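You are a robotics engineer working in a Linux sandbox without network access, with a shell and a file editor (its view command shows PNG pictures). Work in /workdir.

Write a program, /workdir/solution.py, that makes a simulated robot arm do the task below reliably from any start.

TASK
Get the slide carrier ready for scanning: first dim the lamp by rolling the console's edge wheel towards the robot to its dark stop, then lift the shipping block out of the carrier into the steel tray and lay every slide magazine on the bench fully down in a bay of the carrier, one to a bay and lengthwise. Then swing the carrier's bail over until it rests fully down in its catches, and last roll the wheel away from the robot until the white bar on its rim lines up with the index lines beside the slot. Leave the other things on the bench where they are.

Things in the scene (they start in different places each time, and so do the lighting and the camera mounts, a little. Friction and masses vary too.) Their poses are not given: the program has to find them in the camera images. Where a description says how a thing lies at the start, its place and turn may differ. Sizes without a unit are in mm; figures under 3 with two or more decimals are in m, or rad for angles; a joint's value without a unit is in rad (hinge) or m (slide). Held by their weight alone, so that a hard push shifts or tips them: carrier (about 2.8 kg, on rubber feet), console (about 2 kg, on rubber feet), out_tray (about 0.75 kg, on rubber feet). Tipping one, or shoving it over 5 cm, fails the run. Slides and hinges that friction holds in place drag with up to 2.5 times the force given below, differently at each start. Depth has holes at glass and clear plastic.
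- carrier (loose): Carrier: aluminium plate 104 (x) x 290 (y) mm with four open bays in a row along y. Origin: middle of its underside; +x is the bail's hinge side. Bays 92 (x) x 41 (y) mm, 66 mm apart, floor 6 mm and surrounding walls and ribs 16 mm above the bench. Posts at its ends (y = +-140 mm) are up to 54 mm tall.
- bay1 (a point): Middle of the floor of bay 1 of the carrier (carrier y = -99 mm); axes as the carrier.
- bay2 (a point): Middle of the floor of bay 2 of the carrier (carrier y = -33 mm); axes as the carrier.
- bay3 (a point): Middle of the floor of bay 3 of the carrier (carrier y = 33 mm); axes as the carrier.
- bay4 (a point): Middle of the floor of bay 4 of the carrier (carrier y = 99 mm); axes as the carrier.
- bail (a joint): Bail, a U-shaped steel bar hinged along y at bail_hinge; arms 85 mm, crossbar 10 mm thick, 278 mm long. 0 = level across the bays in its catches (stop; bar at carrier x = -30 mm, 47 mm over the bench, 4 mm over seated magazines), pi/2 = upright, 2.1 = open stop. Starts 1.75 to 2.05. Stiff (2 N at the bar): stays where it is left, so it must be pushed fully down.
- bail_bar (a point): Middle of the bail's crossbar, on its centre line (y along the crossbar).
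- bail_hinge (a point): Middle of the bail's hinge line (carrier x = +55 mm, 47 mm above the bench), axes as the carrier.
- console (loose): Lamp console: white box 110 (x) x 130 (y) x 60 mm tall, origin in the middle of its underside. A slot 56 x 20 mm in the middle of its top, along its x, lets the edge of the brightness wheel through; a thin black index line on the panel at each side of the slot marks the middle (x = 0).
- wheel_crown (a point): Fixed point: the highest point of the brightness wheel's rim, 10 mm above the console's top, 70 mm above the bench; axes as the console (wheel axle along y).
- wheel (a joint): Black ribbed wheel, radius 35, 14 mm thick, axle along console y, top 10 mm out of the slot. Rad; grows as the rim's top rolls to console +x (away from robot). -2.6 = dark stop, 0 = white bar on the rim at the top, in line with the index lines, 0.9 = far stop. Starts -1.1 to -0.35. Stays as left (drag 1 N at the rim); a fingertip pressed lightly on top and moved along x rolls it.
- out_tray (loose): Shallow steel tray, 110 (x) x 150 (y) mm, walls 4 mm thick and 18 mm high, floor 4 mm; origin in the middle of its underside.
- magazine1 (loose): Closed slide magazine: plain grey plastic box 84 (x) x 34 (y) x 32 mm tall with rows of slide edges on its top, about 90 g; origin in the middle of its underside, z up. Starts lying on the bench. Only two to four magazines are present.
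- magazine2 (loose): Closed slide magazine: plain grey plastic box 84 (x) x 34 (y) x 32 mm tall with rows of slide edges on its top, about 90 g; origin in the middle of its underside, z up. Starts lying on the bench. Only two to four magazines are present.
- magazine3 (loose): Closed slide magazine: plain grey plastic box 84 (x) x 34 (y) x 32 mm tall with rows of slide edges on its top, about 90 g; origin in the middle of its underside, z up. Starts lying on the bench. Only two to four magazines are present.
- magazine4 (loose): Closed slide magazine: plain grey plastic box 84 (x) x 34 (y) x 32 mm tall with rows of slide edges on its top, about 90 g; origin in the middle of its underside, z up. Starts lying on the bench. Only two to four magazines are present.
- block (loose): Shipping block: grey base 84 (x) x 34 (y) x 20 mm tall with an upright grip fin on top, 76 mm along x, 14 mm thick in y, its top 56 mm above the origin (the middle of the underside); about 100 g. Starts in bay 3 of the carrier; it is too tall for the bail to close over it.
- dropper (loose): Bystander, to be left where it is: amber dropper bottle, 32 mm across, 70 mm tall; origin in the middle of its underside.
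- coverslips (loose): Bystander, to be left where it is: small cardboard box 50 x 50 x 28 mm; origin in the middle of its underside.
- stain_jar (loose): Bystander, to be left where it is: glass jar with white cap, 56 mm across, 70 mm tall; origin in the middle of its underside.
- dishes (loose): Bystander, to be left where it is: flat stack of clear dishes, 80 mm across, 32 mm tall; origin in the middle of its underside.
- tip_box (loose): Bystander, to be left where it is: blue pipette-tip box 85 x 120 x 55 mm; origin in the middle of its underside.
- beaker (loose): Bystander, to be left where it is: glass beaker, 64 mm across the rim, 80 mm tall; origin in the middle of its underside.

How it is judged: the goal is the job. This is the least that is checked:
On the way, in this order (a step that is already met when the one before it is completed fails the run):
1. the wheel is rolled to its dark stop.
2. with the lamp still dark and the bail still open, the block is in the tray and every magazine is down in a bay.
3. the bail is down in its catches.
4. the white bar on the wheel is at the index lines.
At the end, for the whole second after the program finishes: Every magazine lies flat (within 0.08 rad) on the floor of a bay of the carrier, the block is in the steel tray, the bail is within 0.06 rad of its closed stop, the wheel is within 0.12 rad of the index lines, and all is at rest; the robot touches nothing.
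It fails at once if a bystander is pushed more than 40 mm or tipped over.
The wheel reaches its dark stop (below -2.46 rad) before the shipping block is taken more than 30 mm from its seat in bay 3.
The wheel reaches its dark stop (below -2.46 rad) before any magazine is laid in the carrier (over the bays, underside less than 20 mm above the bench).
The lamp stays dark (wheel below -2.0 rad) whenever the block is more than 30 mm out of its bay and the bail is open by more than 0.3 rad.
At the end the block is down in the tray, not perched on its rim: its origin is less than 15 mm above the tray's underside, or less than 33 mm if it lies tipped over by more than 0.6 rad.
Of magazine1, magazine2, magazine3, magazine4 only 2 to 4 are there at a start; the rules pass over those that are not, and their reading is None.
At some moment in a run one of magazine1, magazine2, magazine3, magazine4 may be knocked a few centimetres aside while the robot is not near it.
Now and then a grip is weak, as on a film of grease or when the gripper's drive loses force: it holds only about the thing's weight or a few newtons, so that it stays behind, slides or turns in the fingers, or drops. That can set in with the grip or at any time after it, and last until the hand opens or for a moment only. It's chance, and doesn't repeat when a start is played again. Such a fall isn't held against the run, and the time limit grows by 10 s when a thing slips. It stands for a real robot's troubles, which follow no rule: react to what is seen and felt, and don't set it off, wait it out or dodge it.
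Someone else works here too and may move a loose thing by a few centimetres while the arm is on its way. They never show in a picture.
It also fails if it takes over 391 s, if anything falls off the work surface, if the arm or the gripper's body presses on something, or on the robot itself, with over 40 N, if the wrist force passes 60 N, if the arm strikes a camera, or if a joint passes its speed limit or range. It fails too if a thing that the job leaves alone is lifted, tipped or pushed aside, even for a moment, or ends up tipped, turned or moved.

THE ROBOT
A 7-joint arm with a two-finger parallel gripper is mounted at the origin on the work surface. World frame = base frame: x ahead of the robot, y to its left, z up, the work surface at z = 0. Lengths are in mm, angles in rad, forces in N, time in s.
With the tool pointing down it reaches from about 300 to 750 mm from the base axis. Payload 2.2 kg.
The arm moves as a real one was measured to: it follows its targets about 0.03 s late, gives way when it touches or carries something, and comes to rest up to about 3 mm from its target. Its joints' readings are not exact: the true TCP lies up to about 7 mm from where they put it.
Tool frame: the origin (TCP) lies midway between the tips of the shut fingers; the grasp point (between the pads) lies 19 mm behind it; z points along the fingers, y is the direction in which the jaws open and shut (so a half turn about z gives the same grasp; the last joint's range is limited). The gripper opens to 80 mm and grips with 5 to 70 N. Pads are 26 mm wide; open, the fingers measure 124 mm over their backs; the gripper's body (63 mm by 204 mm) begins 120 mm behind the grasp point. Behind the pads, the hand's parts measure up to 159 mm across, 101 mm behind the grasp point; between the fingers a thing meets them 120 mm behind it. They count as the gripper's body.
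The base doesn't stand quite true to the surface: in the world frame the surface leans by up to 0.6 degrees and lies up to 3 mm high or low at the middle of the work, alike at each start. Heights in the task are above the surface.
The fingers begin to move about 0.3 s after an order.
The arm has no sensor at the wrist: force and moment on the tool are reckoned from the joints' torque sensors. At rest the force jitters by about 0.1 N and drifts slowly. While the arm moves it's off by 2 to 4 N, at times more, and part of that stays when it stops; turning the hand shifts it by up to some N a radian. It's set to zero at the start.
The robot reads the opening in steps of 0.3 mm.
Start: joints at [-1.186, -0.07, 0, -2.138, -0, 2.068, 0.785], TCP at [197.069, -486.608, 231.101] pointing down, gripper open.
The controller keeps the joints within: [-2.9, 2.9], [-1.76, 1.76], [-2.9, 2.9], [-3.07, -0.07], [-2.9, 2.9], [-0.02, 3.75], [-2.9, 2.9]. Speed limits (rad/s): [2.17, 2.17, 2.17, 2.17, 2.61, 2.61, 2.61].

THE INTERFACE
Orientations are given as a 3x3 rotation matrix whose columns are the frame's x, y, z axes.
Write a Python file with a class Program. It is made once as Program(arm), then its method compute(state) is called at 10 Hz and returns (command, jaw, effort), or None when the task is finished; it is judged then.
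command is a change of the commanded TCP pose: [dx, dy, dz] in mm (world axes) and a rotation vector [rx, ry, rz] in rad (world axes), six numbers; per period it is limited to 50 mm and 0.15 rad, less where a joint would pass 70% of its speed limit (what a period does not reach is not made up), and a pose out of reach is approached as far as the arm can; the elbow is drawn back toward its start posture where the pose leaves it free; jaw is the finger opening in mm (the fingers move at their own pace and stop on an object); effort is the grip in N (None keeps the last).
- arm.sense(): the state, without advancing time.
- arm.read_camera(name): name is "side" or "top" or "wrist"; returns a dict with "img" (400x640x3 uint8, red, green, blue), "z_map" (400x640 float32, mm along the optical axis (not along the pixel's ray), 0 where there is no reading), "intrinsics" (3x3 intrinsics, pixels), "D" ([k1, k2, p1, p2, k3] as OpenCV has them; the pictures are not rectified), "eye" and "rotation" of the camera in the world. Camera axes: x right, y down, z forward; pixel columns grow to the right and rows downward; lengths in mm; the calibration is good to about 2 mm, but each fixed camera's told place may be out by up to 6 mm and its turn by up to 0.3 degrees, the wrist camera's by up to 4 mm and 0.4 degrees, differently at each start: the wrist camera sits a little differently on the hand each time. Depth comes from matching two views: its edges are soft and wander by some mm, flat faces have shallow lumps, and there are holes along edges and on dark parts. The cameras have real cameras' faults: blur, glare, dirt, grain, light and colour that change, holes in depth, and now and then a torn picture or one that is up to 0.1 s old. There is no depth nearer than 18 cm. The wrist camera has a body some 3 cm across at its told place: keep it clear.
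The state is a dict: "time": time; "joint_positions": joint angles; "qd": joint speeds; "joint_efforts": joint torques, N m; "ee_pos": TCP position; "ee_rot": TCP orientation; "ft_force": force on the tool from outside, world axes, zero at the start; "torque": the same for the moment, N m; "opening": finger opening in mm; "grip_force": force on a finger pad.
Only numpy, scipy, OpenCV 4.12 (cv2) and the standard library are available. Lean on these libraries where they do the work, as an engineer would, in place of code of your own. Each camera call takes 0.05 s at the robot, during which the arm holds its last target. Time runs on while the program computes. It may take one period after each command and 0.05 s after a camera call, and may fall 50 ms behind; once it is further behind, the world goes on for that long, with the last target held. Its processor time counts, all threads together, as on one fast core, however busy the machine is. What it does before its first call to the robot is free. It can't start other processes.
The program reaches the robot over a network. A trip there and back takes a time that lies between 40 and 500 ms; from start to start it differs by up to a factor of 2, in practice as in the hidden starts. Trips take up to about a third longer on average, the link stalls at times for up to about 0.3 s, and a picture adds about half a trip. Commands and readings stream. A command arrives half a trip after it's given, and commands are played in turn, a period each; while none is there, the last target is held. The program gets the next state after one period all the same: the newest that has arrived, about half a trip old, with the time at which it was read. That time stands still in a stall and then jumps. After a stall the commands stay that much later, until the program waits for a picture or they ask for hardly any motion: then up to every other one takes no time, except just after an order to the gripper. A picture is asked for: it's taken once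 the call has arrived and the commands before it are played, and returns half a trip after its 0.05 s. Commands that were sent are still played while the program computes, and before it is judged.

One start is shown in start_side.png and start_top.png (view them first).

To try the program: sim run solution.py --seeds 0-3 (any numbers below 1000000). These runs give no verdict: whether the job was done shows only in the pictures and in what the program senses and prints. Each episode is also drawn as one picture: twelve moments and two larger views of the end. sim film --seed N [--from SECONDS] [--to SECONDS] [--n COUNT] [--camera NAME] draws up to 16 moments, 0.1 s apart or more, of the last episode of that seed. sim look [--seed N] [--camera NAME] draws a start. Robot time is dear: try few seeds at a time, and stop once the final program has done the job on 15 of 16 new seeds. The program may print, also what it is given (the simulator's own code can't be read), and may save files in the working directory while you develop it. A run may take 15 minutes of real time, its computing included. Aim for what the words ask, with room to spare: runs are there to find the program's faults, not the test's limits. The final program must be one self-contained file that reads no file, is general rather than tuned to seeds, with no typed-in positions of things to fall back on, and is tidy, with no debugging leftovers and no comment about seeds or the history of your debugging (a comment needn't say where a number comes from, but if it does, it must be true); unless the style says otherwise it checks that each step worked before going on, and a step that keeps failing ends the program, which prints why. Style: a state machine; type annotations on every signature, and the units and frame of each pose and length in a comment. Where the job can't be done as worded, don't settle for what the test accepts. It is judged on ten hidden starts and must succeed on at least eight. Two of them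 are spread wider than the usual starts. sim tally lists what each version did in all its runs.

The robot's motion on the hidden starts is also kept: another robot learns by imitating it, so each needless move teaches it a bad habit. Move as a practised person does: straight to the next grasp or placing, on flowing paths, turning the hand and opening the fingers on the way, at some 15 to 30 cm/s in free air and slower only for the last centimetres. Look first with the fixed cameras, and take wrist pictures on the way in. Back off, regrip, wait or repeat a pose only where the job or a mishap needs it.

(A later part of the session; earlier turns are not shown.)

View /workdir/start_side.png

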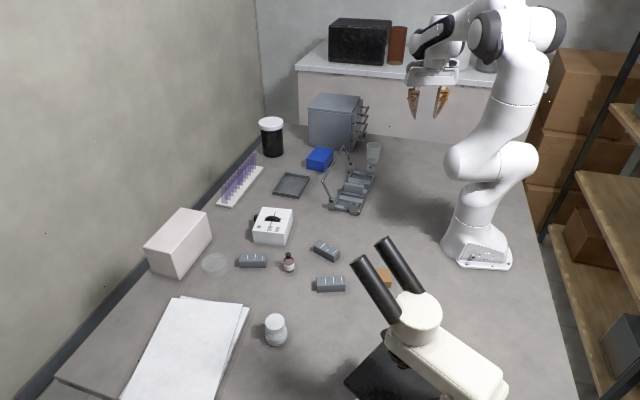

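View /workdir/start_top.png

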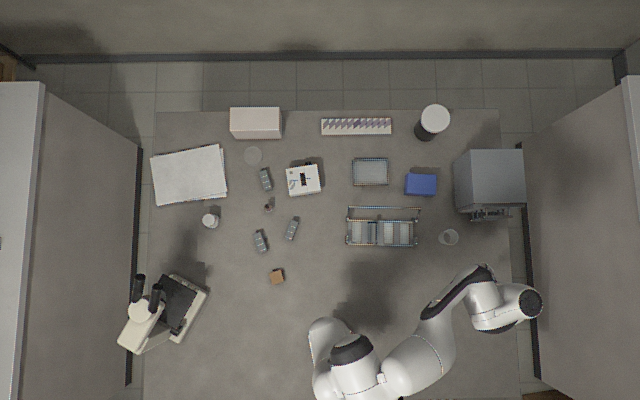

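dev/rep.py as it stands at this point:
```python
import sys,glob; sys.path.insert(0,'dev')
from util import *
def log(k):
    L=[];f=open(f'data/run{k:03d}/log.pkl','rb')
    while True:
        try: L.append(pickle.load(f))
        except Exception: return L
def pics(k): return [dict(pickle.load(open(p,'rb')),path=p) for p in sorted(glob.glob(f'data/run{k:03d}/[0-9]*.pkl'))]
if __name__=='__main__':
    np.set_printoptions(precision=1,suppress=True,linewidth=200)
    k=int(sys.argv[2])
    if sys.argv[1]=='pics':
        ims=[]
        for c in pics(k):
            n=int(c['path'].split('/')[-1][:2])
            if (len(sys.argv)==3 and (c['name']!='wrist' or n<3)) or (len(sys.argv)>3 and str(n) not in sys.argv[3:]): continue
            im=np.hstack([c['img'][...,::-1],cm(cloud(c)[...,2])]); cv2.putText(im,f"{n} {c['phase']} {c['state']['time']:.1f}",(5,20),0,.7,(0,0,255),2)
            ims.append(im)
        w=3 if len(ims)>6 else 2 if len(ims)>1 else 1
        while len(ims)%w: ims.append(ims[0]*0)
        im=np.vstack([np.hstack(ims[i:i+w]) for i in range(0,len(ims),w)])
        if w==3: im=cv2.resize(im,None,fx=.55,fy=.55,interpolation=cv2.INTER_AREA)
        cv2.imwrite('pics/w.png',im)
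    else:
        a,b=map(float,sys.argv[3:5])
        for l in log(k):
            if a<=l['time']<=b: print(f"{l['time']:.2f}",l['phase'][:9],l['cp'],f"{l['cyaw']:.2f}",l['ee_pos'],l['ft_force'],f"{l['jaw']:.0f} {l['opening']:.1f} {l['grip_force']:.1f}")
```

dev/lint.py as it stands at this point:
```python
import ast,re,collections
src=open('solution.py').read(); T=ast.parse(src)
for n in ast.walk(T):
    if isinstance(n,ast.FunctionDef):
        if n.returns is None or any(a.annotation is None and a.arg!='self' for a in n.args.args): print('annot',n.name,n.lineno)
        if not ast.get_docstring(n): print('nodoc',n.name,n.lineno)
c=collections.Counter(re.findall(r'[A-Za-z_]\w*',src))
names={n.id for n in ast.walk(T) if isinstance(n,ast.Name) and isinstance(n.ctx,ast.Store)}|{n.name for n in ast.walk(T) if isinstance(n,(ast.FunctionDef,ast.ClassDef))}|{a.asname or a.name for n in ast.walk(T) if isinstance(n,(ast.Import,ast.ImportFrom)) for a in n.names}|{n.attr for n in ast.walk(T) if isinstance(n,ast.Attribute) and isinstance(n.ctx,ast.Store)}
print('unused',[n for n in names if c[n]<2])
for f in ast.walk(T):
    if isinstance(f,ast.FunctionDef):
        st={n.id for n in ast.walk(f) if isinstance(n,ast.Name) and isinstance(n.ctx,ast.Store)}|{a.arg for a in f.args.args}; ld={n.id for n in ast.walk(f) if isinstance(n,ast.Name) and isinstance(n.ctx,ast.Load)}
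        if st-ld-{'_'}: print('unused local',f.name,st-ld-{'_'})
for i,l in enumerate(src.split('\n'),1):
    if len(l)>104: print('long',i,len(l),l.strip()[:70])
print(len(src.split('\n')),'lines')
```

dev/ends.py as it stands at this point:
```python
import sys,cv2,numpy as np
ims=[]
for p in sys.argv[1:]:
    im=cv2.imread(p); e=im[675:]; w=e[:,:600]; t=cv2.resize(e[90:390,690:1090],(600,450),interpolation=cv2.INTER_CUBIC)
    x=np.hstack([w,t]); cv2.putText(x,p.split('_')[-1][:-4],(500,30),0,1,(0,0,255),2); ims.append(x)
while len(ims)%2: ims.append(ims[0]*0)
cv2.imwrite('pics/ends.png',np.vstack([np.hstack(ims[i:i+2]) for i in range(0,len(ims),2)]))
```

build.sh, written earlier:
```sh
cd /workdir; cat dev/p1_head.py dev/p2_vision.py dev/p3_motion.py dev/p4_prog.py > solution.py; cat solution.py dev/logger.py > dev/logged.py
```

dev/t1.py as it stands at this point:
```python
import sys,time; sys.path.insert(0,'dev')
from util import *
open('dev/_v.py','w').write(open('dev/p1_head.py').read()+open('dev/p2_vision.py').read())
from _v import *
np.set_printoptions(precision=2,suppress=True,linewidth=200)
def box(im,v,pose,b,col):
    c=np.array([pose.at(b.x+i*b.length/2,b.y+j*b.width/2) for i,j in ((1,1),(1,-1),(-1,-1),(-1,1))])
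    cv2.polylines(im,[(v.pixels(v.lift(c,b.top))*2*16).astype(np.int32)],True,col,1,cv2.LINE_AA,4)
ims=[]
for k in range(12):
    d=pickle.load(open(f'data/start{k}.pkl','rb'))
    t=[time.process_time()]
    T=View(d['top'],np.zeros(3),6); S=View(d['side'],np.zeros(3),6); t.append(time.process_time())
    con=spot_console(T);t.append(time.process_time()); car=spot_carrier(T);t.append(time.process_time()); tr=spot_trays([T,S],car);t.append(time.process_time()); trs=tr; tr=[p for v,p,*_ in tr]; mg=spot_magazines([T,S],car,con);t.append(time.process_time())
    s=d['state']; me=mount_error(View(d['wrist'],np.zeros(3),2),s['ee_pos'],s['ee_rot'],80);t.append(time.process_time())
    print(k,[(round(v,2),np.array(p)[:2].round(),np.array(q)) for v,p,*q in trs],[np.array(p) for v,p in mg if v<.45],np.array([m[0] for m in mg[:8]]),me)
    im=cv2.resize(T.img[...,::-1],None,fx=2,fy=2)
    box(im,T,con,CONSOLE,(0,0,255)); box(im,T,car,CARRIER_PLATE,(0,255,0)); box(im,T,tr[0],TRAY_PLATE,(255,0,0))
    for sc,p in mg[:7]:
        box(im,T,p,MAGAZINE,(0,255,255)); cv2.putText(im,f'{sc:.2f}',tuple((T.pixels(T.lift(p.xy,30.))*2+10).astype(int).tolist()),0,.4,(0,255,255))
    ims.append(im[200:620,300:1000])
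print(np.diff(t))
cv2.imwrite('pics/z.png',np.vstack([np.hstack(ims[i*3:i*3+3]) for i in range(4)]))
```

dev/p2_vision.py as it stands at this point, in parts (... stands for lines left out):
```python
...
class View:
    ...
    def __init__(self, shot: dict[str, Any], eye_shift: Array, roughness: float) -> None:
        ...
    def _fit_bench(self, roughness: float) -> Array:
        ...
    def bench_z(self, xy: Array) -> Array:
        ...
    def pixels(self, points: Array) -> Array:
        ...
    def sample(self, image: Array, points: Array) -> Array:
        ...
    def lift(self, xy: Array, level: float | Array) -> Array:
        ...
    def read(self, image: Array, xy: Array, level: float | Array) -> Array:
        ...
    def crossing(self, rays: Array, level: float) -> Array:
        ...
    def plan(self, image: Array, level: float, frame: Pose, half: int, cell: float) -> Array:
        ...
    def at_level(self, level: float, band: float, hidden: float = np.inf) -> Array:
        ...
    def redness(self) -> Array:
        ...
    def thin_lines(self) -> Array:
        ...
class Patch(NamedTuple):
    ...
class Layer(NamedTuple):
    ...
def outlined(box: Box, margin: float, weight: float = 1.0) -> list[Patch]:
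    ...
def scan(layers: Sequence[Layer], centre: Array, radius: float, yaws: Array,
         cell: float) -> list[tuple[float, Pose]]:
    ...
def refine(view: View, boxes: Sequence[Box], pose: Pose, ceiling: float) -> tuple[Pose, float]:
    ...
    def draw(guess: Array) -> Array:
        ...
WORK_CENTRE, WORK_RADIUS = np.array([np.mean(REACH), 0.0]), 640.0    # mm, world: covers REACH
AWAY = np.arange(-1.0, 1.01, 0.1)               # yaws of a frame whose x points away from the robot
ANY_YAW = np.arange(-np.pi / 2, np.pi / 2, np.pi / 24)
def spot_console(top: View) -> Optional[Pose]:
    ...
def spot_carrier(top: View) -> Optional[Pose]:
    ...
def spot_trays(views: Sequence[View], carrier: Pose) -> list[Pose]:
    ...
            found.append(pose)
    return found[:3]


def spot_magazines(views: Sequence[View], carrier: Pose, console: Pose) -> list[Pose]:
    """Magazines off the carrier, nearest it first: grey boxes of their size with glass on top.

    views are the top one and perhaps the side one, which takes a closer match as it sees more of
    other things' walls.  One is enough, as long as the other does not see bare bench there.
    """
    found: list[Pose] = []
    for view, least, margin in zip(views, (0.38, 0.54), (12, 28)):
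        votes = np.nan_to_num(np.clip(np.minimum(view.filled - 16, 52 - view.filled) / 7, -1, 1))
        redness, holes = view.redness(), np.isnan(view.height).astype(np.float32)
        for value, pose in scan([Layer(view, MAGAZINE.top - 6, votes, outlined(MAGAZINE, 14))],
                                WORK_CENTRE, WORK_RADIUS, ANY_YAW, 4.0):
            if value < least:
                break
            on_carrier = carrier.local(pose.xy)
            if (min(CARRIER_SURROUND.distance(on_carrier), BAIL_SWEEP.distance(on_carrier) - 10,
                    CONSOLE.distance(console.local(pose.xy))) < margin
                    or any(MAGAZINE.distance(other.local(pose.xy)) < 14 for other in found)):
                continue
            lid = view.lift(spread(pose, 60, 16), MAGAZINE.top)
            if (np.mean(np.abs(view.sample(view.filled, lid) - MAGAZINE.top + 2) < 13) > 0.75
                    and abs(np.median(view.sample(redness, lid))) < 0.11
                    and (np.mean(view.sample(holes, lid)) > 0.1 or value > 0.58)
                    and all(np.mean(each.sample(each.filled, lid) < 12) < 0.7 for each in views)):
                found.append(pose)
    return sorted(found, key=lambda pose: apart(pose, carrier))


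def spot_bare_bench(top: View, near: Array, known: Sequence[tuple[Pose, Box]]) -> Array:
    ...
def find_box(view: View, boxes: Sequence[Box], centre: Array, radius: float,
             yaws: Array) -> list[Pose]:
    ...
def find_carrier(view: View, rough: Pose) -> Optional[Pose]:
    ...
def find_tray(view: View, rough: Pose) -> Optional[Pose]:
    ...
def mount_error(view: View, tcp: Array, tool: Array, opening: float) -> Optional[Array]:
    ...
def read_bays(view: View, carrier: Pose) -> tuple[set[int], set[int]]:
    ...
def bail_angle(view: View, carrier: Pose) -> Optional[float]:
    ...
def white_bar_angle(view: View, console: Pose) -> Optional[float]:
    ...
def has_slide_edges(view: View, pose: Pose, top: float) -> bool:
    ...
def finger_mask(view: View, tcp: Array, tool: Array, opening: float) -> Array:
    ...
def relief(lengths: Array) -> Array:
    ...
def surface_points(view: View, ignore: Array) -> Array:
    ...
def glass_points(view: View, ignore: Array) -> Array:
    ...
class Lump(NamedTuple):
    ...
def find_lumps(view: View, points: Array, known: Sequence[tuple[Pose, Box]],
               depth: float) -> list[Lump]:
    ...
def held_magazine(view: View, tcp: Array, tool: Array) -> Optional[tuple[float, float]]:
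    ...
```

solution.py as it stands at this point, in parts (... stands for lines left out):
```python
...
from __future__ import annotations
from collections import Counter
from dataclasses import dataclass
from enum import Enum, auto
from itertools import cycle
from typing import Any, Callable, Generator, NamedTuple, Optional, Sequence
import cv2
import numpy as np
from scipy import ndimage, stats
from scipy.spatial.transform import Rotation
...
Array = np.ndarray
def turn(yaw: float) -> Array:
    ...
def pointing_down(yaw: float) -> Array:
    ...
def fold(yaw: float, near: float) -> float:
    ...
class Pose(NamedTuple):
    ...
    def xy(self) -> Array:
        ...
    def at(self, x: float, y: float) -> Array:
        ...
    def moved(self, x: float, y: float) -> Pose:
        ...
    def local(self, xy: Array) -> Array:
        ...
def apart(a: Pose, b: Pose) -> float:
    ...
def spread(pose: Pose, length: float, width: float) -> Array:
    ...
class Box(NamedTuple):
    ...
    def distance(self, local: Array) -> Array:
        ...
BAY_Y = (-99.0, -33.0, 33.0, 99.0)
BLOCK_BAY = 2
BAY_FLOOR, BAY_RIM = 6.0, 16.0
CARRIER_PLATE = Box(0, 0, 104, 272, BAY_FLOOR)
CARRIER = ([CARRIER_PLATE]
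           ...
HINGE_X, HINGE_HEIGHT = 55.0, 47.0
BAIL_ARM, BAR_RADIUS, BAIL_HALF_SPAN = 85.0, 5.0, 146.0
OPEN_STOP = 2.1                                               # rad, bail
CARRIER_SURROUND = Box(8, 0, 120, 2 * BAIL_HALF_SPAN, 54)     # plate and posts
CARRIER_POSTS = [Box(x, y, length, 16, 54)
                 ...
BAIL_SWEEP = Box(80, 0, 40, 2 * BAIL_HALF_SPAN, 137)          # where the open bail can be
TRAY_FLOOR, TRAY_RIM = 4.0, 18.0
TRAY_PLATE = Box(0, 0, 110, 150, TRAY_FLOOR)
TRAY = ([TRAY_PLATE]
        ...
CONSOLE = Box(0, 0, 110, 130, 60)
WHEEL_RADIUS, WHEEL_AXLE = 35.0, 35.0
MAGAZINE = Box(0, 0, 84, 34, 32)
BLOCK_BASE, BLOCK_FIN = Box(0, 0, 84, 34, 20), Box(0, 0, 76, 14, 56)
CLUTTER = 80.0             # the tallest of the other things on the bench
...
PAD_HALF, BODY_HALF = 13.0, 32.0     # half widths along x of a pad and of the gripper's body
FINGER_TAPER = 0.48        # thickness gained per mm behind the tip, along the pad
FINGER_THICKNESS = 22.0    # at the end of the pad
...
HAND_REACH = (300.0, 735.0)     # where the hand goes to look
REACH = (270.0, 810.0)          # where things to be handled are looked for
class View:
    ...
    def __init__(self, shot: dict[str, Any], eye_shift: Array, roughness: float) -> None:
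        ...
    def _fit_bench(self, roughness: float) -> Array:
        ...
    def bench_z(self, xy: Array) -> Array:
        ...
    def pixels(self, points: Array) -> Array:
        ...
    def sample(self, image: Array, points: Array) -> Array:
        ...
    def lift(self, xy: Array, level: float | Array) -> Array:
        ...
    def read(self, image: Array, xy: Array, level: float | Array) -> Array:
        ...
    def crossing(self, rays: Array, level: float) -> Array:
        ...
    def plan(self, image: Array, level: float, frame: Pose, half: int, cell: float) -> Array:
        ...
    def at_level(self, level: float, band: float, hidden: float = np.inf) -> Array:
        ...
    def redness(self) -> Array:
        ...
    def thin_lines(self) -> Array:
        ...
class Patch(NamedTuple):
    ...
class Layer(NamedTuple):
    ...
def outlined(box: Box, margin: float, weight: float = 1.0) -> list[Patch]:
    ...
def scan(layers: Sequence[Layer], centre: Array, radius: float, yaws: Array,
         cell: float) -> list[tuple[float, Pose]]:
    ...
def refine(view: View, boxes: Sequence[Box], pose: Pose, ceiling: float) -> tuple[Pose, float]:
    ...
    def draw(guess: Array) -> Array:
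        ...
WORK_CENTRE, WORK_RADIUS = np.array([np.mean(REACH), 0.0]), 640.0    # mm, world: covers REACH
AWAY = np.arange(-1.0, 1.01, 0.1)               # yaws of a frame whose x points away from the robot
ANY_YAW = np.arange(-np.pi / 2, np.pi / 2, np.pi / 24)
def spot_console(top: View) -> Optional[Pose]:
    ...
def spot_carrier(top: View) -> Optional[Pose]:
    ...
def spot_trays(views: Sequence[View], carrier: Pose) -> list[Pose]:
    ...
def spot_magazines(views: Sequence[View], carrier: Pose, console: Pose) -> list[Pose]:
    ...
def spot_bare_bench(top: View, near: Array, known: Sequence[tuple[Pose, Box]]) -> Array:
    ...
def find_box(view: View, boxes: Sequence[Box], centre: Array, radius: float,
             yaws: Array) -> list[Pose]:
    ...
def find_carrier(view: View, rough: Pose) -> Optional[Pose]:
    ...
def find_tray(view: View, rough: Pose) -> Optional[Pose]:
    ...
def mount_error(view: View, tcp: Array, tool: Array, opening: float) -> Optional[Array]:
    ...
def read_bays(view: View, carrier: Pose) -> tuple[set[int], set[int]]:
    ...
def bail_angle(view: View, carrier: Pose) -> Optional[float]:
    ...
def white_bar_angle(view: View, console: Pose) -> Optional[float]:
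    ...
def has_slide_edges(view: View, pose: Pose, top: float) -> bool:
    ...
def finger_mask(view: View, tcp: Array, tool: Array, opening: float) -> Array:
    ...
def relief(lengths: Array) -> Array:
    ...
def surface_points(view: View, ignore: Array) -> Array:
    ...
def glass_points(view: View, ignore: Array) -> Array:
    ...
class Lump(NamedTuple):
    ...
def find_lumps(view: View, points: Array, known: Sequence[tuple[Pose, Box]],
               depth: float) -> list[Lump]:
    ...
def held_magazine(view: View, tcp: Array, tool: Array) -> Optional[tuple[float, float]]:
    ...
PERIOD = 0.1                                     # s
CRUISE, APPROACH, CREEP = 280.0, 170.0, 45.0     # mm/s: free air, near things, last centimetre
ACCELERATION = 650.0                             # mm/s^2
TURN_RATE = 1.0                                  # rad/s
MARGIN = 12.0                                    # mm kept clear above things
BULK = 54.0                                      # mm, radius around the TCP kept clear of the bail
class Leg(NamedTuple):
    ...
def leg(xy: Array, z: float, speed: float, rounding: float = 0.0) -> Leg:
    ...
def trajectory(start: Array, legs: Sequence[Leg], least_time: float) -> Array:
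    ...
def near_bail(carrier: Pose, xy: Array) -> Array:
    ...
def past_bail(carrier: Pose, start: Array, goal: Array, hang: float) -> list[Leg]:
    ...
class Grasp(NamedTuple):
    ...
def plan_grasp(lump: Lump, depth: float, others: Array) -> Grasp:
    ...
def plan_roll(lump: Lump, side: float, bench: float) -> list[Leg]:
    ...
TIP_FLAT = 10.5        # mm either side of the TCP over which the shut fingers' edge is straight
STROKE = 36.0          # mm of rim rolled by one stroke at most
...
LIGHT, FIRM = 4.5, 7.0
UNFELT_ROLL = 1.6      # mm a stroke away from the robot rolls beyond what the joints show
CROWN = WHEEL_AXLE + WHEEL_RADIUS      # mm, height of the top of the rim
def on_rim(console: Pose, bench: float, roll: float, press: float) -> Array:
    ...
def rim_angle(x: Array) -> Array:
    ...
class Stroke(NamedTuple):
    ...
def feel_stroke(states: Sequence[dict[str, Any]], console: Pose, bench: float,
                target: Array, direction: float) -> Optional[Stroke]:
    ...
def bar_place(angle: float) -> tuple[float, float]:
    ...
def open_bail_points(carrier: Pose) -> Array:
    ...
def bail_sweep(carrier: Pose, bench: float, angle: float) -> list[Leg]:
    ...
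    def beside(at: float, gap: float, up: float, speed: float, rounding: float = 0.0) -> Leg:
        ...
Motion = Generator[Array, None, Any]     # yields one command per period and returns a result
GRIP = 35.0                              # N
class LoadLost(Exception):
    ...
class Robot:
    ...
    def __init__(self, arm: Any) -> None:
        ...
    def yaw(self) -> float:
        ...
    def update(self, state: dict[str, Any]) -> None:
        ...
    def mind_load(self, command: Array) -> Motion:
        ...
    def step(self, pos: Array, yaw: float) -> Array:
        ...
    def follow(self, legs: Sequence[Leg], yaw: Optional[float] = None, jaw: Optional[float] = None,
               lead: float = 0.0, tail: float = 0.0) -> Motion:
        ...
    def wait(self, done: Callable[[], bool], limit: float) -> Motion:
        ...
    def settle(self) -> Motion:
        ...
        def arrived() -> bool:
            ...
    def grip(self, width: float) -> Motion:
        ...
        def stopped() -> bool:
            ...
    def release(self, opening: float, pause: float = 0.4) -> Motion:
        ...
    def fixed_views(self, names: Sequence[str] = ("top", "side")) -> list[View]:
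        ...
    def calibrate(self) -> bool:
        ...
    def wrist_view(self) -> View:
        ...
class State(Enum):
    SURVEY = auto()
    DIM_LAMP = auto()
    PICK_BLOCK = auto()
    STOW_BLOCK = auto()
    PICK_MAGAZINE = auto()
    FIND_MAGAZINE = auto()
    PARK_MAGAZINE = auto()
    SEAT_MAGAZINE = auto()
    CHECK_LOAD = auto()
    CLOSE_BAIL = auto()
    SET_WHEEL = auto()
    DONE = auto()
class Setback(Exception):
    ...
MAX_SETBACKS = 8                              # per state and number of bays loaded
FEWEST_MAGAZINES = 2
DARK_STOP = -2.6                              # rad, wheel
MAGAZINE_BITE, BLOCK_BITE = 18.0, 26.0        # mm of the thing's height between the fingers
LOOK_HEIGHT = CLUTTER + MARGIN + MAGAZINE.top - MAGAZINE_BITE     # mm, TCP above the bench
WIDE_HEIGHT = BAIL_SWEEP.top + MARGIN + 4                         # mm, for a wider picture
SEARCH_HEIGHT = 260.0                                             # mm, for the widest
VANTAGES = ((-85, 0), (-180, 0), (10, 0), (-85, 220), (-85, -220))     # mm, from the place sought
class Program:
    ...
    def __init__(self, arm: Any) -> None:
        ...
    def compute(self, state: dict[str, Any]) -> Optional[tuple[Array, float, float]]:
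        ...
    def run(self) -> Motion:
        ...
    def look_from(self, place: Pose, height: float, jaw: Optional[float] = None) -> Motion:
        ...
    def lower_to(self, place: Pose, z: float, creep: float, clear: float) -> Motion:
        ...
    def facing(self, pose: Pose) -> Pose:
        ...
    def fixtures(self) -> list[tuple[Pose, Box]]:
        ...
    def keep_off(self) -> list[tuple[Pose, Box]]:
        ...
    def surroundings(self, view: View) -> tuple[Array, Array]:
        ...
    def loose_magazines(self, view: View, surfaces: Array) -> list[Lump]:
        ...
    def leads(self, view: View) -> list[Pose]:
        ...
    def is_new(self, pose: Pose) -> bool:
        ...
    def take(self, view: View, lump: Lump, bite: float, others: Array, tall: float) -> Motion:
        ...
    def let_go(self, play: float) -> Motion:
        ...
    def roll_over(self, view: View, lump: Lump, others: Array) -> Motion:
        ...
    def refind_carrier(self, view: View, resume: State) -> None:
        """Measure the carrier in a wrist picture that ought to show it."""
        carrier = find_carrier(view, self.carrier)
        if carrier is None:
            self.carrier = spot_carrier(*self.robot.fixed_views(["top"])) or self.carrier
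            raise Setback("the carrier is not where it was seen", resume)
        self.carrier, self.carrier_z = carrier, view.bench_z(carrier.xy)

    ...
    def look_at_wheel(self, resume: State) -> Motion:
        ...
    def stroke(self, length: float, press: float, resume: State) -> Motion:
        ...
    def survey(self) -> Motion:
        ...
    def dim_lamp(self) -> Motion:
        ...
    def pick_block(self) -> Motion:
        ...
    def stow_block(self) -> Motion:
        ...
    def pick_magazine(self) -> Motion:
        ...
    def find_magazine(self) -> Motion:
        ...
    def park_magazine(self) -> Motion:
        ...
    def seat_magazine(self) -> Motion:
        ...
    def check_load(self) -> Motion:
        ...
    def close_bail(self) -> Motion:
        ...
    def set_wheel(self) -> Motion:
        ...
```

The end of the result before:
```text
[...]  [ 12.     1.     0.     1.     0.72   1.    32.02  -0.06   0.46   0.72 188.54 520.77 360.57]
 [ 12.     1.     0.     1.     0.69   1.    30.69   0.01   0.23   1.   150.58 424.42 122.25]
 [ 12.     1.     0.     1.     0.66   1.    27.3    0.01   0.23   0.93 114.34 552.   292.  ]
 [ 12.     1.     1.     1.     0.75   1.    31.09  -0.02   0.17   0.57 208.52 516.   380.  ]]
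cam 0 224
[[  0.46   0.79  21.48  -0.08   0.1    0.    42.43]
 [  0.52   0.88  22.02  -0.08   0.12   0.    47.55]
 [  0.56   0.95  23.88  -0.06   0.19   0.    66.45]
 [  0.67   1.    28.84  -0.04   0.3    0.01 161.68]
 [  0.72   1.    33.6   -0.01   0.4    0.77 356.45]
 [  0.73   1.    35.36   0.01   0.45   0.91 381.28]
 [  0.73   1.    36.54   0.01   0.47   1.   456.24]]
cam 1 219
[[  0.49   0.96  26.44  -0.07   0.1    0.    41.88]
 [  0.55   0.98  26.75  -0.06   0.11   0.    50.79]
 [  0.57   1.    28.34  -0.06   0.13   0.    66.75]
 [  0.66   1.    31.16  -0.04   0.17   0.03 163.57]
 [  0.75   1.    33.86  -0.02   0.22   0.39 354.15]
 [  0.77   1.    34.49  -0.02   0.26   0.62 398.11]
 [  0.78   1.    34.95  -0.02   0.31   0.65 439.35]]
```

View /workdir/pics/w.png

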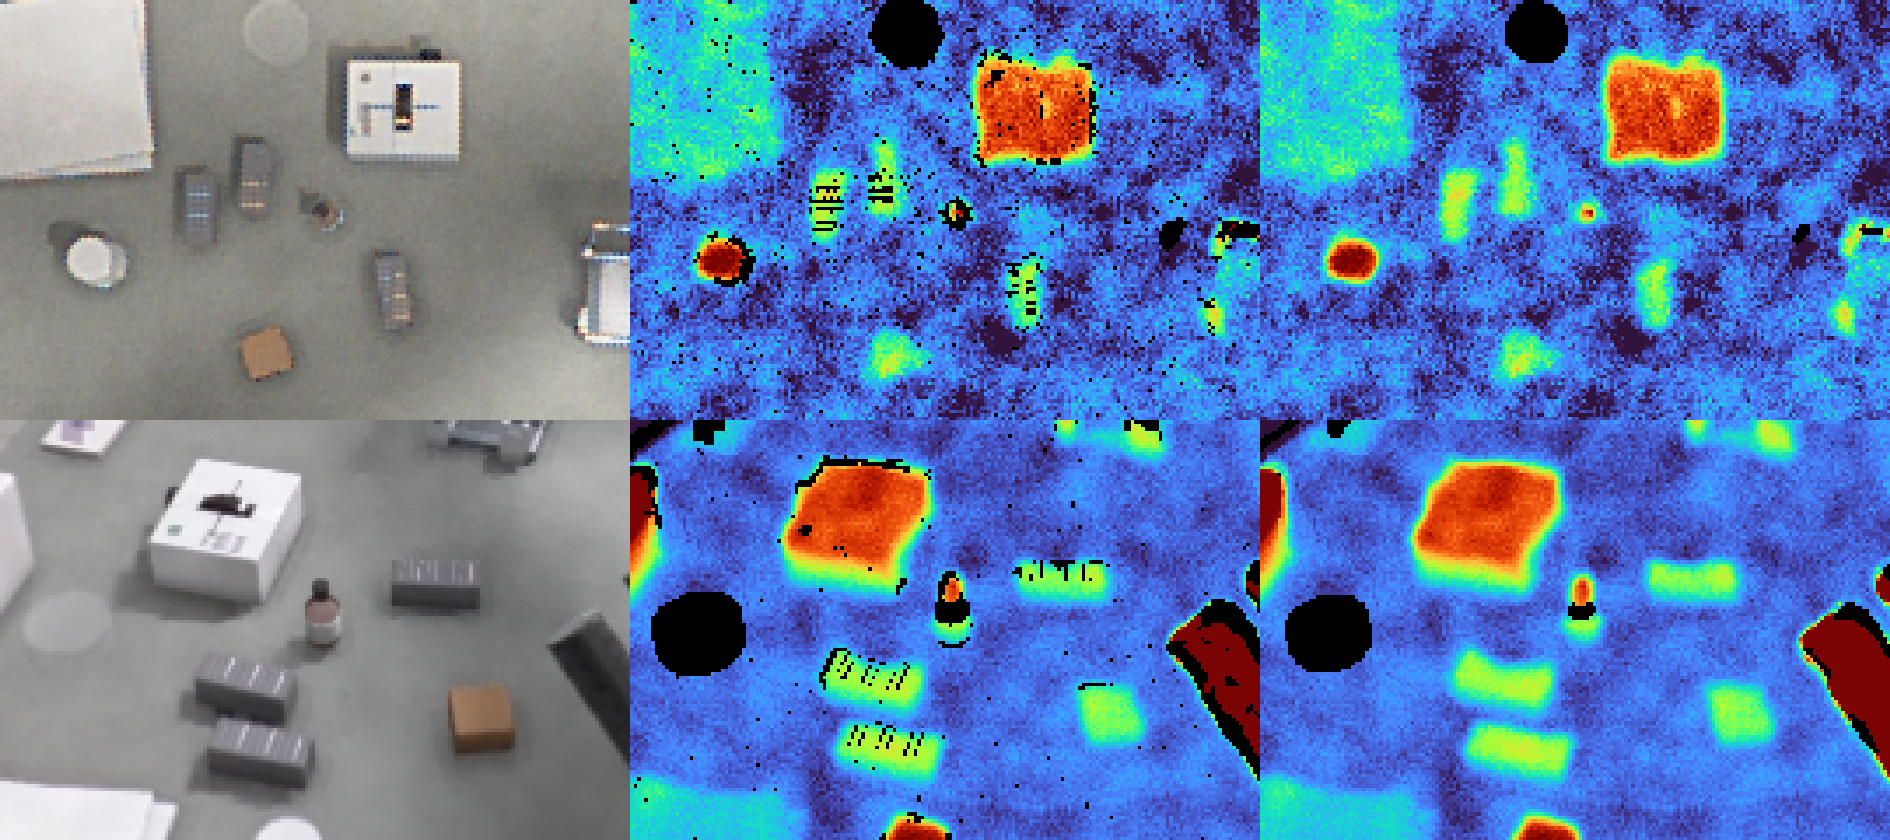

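```bash
cd /workdir && cat > dev/t12.py <<'E'
import sys,time,os; sys.path.insert(0,'dev'); sys.path.insert(0,'.')
from rep import *
from solution import *
np.set_printoptions(precision=2,suppress=True,linewidth=200)
def cands(views,con,car):
    for i,view in enumerate(views):
        votes = np.nan_to_num(np.clip(np.minimum(view.filled - 16, 52 - view.filled) / 7, -1, 1))
        red, holes = view.redness(), np.isnan(view.height).astype(np.float32)
        for value,pose in scan([Layer(view,26,votes,outlined(MAGAZINE,14))],WORK_CENTRE,WORK_RADIUS,ANY_YAW,4.0):
            if value<(.33,.45)[i]: break
            oc=car.local(pose.xy); mg=min(CARRIER_SURROUND.distance(oc), BAIL_SWEEP.distance(oc)-10, CONSOLE.distance(con.local(pose.xy)))
            if mg<(12,28)[i]: continue
            lid=view.lift(spread(pose,60,16),32.); h=view.sample(view.filled,lid)
            wide=min(np.mean(~(o.read(o.filled,spread(pose,110,90),32.)<16)) for o in views)
            r=[i,value,np.mean(np.abs(h-30)<13),np.median(view.sample(red,lid)),np.mean(view.sample(holes,lid)),max(np.mean(o.sample(o.filled,lid)<12) for o in views),wide,mg,pose.x,pose.y]
            if r[2]>.7 and abs(r[3])<.13 and (r[4]>.08 or value>.55): yield pose,r
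T=[];off=[]
print('   cam value share red holes bare wide margin x y')
for k in range(37):
    d=pickle.load(open(f'data/start{k}.pkl','rb')); con,car,truth=pickle.load(open(f'data/truth{k}.pkl','rb'))
    for p in(('top','side'),('top2','side2')):
        C=list(cands([View(d[a],np.zeros(3),6) for a in p],con,car))
        for pose,r in C:
            if min(apart(pose,t) for t in truth)<32: T.append(r)
            else: print('start',k,np.array(r))
        off.append(max([min(apart(p,q) for q,s in C if s[0]==0) for p,r in C if r[0]==1 and min(apart(p,t) for t in truth)<32]))
print(np.percentile(np.array(T)[:,1:8],(0,1,5,50,100),axis=0)); print('offsets',np.sort(off)[::-1][:20])
for k in [*range(0,8),*range(12,24)]:
    P=pics(k)
    for a,b in zip(P,P[1:]):
        if a['name']=='top' and b['name']=='side' and a['phase']=='check_load':
            K=a['known']
            for pose,r in cands([View(c,np.zeros(3),6) for c in(a,b)],Pose(*K['console']),Pose(*K['carrier'])): print('run',k,np.array(r),'tray',round(float(TRAY_PLATE.distance(Pose(*K['trays'][0]).local(pose.xy)))))
E
python3 dev/t12.py 2>&1 | grep -v Warn
```

```text
   cam value share red holes bare wide margin x y
start 2 [   1.      0.5     0.89   -0.02    0.33    0.92    0.11   32.2   478.84 -406.33]
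start 2 [   1.      0.51    0.91   -0.03    0.39    0.87    0.08   30.48  486.84 -403.81]
start 2 [   1.      0.46    0.83   -0.04    0.23    0.88    0.     61.22  688.47 -172.3 ]
start 5 [  0.     0.38   0.72  -0.01   0.2    0.44   0.23 384.88 387.86 447.95]
start 5 [   0.      0.37    0.73   -0.04    0.23    0.15    0.48   16.8   559.83 -347.8 ]
start 8 [   1.      0.63    1.     -0.04    0.22    0.96    0.07   29.91  431.28 -227.9 ]
start 11 [  0.     0.49   0.87   0.13   0.11   0.4    0.15 283.56 335.05 278.27]
start 11 [  0.     0.34   0.87  -0.01   0.09   0.8    0.13 286.24 601.3  451.24]
start 26 [   1.      0.61    1.     -0.04    0.08    0.93    0.19   29.02  598.   -369.97]
start 27 [   1.      0.53    0.99   -0.04    0.34    0.67    0.31   28.33  598.75 -435.64]
start 31 [  1.     0.45   0.79   0.12   0.14   0.29   0.12 238.43 309.78 151.34]
start 35 [  0.     0.35   0.71   0.01   0.17   0.09   0.49  12.41 701.18 123.05]
start 35 [   1.      0.51    0.71   -0.03    0.08    0.03    0.63   85.65  517.11 -541.65]
[[  0.46   0.79  -0.08   0.1    0.     0.11  41.88]
 [  0.53   0.89  -0.07   0.11   0.     0.12  47.55]
 [  0.57   0.96  -0.06   0.13   0.     0.13  66.51]
 [  0.66   1.    -0.04   0.21   0.01   0.17 162.48]
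 [  0.78   1.     0.01   0.47   1.     0.31 456.24]]
offsets [29.12 27.02 26.8  22.37 21.54 21.36 20.42 20.24 20.   19.99 19.37 18.42 18.   17.89 17.27 17.17 16.97 16.97 16.52 16.49]
run 5 [   1.      0.59    0.93   -0.04    0.31    0.97    0.16   37.01  432.84 -227.94] tray 158
run 12 [   1.      0.45    0.72   -0.03    0.12    0.47    0.21  109.63  697.2  -160.02] tray -23
run 14 [   1.      0.45    0.71   -0.04    0.15    0.51    0.23   64.07  596.87 -150.41] tray -36
run 19 [   1.      0.48    0.79   -0.04    0.13    0.32    0.21  118.1   644.94 -138.37] tray -32
```

```bash
cd /workdir && python3 - <<'E'
def sub(path,a,b):
    s=open(path).read(); assert s.count(a)==1,(path,a,s.count(a)); open(path,'w').write(s.replace(a,b))
V='dev/p2_vision.py'
sub(V,"""    views are the top one and perhaps the side one, which takes a closer match as it sees more of
    other things' walls.  One is enough, as long as the other does not see bare bench there.
""","""    views are the top one and perhaps the side one; a sighting in either is enough.  The side one
    sees more of other things' walls and may place things 30 mm from where the top one does, so it
    takes a closer match and wider margins (mm) to the fixtures and to magazines already found.
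""")
sub(V,"for view, least, margin in zip(views, (0.38, 0.54), (12, 28)):","for view, least, margin, spacing in zip(views, (0.38, 0.54), (12, 55), (14, 25)):")
sub(V,"MAGAZINE.distance(other.local(pose.xy)) < 14 for","MAGAZINE.distance(other.local(pose.xy)) < spacing for")
sub(V,""" or value > 0.58)
                    and all(np.mean(each.sample(each.filled, lid) < 12) < 0.7 for each in views)):
""",""" or value > 0.58)):
""")
E
sh dev/build.sh; cat > dev/t13.py <<'E'
import sys,time,os; sys.path.insert(0,'dev'); sys.path.insert(0,'.')
from rep import *
import solution as so
from solution import *
last=[]
_s=so.scan
def spy(*a):
    r=_s(*a); last.append(r); return r
so.scan=spy
A=[]
for k in range(37):
    d=pickle.load(open(f'data/start{k}.pkl','rb')); con0,car0,truth=pickle.load(open(f'data/truth{k}.pkl','rb')); tr0=None
    for p in(('top','side'),('top2','side2')):
        VV=[View(d[a],np.zeros(3),6) for a in p]
        con=spot_console(VV[0]); a=last[-1]; car=spot_carrier(VV[0]); b=last[-1]; tr=spot_trays(VV,car); c=[v for v,q in last[-1] if q in tr]
        tr0=tr0 or tr[0]
        m=spot_magazines(VV,car,con); mt=spot_magazines(VV[:1],car,con)
        if len(m)!=len(truth) or len(mt)!=len(truth) or apart(tr[0],tr0)>25 or apart(car,car0)>15 or apart(con,con0)>15: print('start',k,len(truth),len(m),len(mt))
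        sec=lambda r:next((v for v,q in r if apart(q,r[0][1])>90),0)
        A.append((a[0][0],sec(a),b[0][0],sec(b),c[0],next((v for v,q in zip(c,tr) if apart(q,tr[0])>60),0)))
    s=d['state']; e=mount_error(View(d['wrist'],np.zeros(3),2),s['ee_pos'],s['ee_rot'],min(s['opening'],80))
    if e is None or np.abs(e).max()>4.5: print('mount',k,e)
A=np.array(A); np.set_printoptions(precision=2,suppress=True)
print('console best/second, carrier best/second, tray best/second'); print(np.percentile(A,(0,5,50,95,100),axis=0)); print('min gaps',(A[:,::2]-A[:,1::2]).min(axis=0))
for k in [*range(0,8),*range(12,24)]:
    P=pics(k)
    for a,b in zip(P,P[1:]):
        if a['name']=='top' and b['name']=='side' and a['phase']=='check_load':
            K=a['known']; r=spot_magazines([View(c,np.zeros(3),6) for c in(a,b)],Pose(*K['carrier']),Pose(*K['console']))
            if r: print('run',k,r)
E
python3 dev/t13.py 2>&1 | grep -v Warn
```

```text
mount 27 [5.  1.5 0. ]
console best/second, carrier best/second, tray best/second
[[0.74 0.16 0.72 0.4  0.57 0.  ]
 [0.85 0.16 0.77 0.42 0.59 0.  ]
 [0.89 0.17 0.85 0.48 0.82 0.48]
 [0.93 0.18 0.96 0.54 0.97 0.59]
 [0.93 0.2  1.02 0.64 1.04 0.63]]
min gaps [0.56 0.22 0.08]
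```

```bash
cd /workdir && python3 - <<'E'
def sub(path,a,b):
    s=open(path).read(); assert s.count(a)==1,(path,a,s.count(a)); open(path,'w').write(s.replace(a,b))
sub('dev/p4_prog.py',"""            self.carrier = spot_carrier(*self.robot.fixed_views(["top"])) or self.carrier
""","""            spotted = spot_carrier(*self.robot.fixed_views(["top"]))
            if spotted and apart(spotted, self.carrier) < 120:      # the arm may hide it
                self.carrier = spotted
""")
E
sh dev/build.sh; python3 dev/lint.py | grep -v nodoc; awk 'length>100{print FNR": "length}' solution.py; md5sum solution.py && sim run solution.py --seeds 109,112-114 2>&1 | tee dev/runs3.txt | tail -60; python3 dev/ends.py $(grep -o '/workdir/pics/film[^ ]*png' dev/runs3.txt); sim tally | tail -1
```

View /workdir/pics/ends.png

```text
unused ['annotations', 'Program', 'compute']
unused local wait {'self'}
1583 lines
353b70097cd3c5fc049388c5663fbf1b  solution.py
seed 109: ran (69.55 s, 0.37 s of it while the program computed)
  peaks (forces smoothed over 0.04 s; joint_speed as a share of its limit): {'wrist_N': 12.24, 'joint_speed': 0.45}
  printed:
    67.7 s: done, 3 magazines loaded.
seed 112: ran (75.6 s, 0.4 s of it while the program computed)
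  peaks (forces smoothed over 0.04 s; joint_speed as a share of its limit): {'wrist_N': 13.12, 'joint_speed': 0.49}; upsets: ['magazine1 knocked at 50.3 s']
  printed:
    73.5 s: done, 3 magazines loaded.
seed 113: ran (79.22 s, 0.34 s of it while the program computed)
  peaks (forces smoothed over 0.04 s; joint_speed as a share of its limit): {'wrist_N': 12.33, 'joint_speed': 0.48}
  printed:
    77.4 s: done, 4 magazines loaded.
seed 114: ran (67.41 s, 0.43 s of it while the program computed)
  peaks (forces smoothed over 0.04 s; joint_speed as a share of its limit): {'wrist_N': 15.03, 'joint_speed': 0.47}; upsets: ['magazine2 knocked at 8.4 s']
  printed:
    65.6 s: done, 3 magazines loaded.
seed 109 drawn, picture: /workdir/pics/film_80_109.png
seed 112 drawn, picture: /workdir/pics/film_80_112.png
seed 113 drawn, picture: /workdir/pics/film_80_113.png
seed 114 drawn, picture: /workdir/pics/film_80_114.png
4 run
version 19, solution.py as it stands: 4 runs, on seeds 109,112-114; peak wrist force 15 N, highest fall 0 mm, largest shift of a thing to be left alone 0 mm
```

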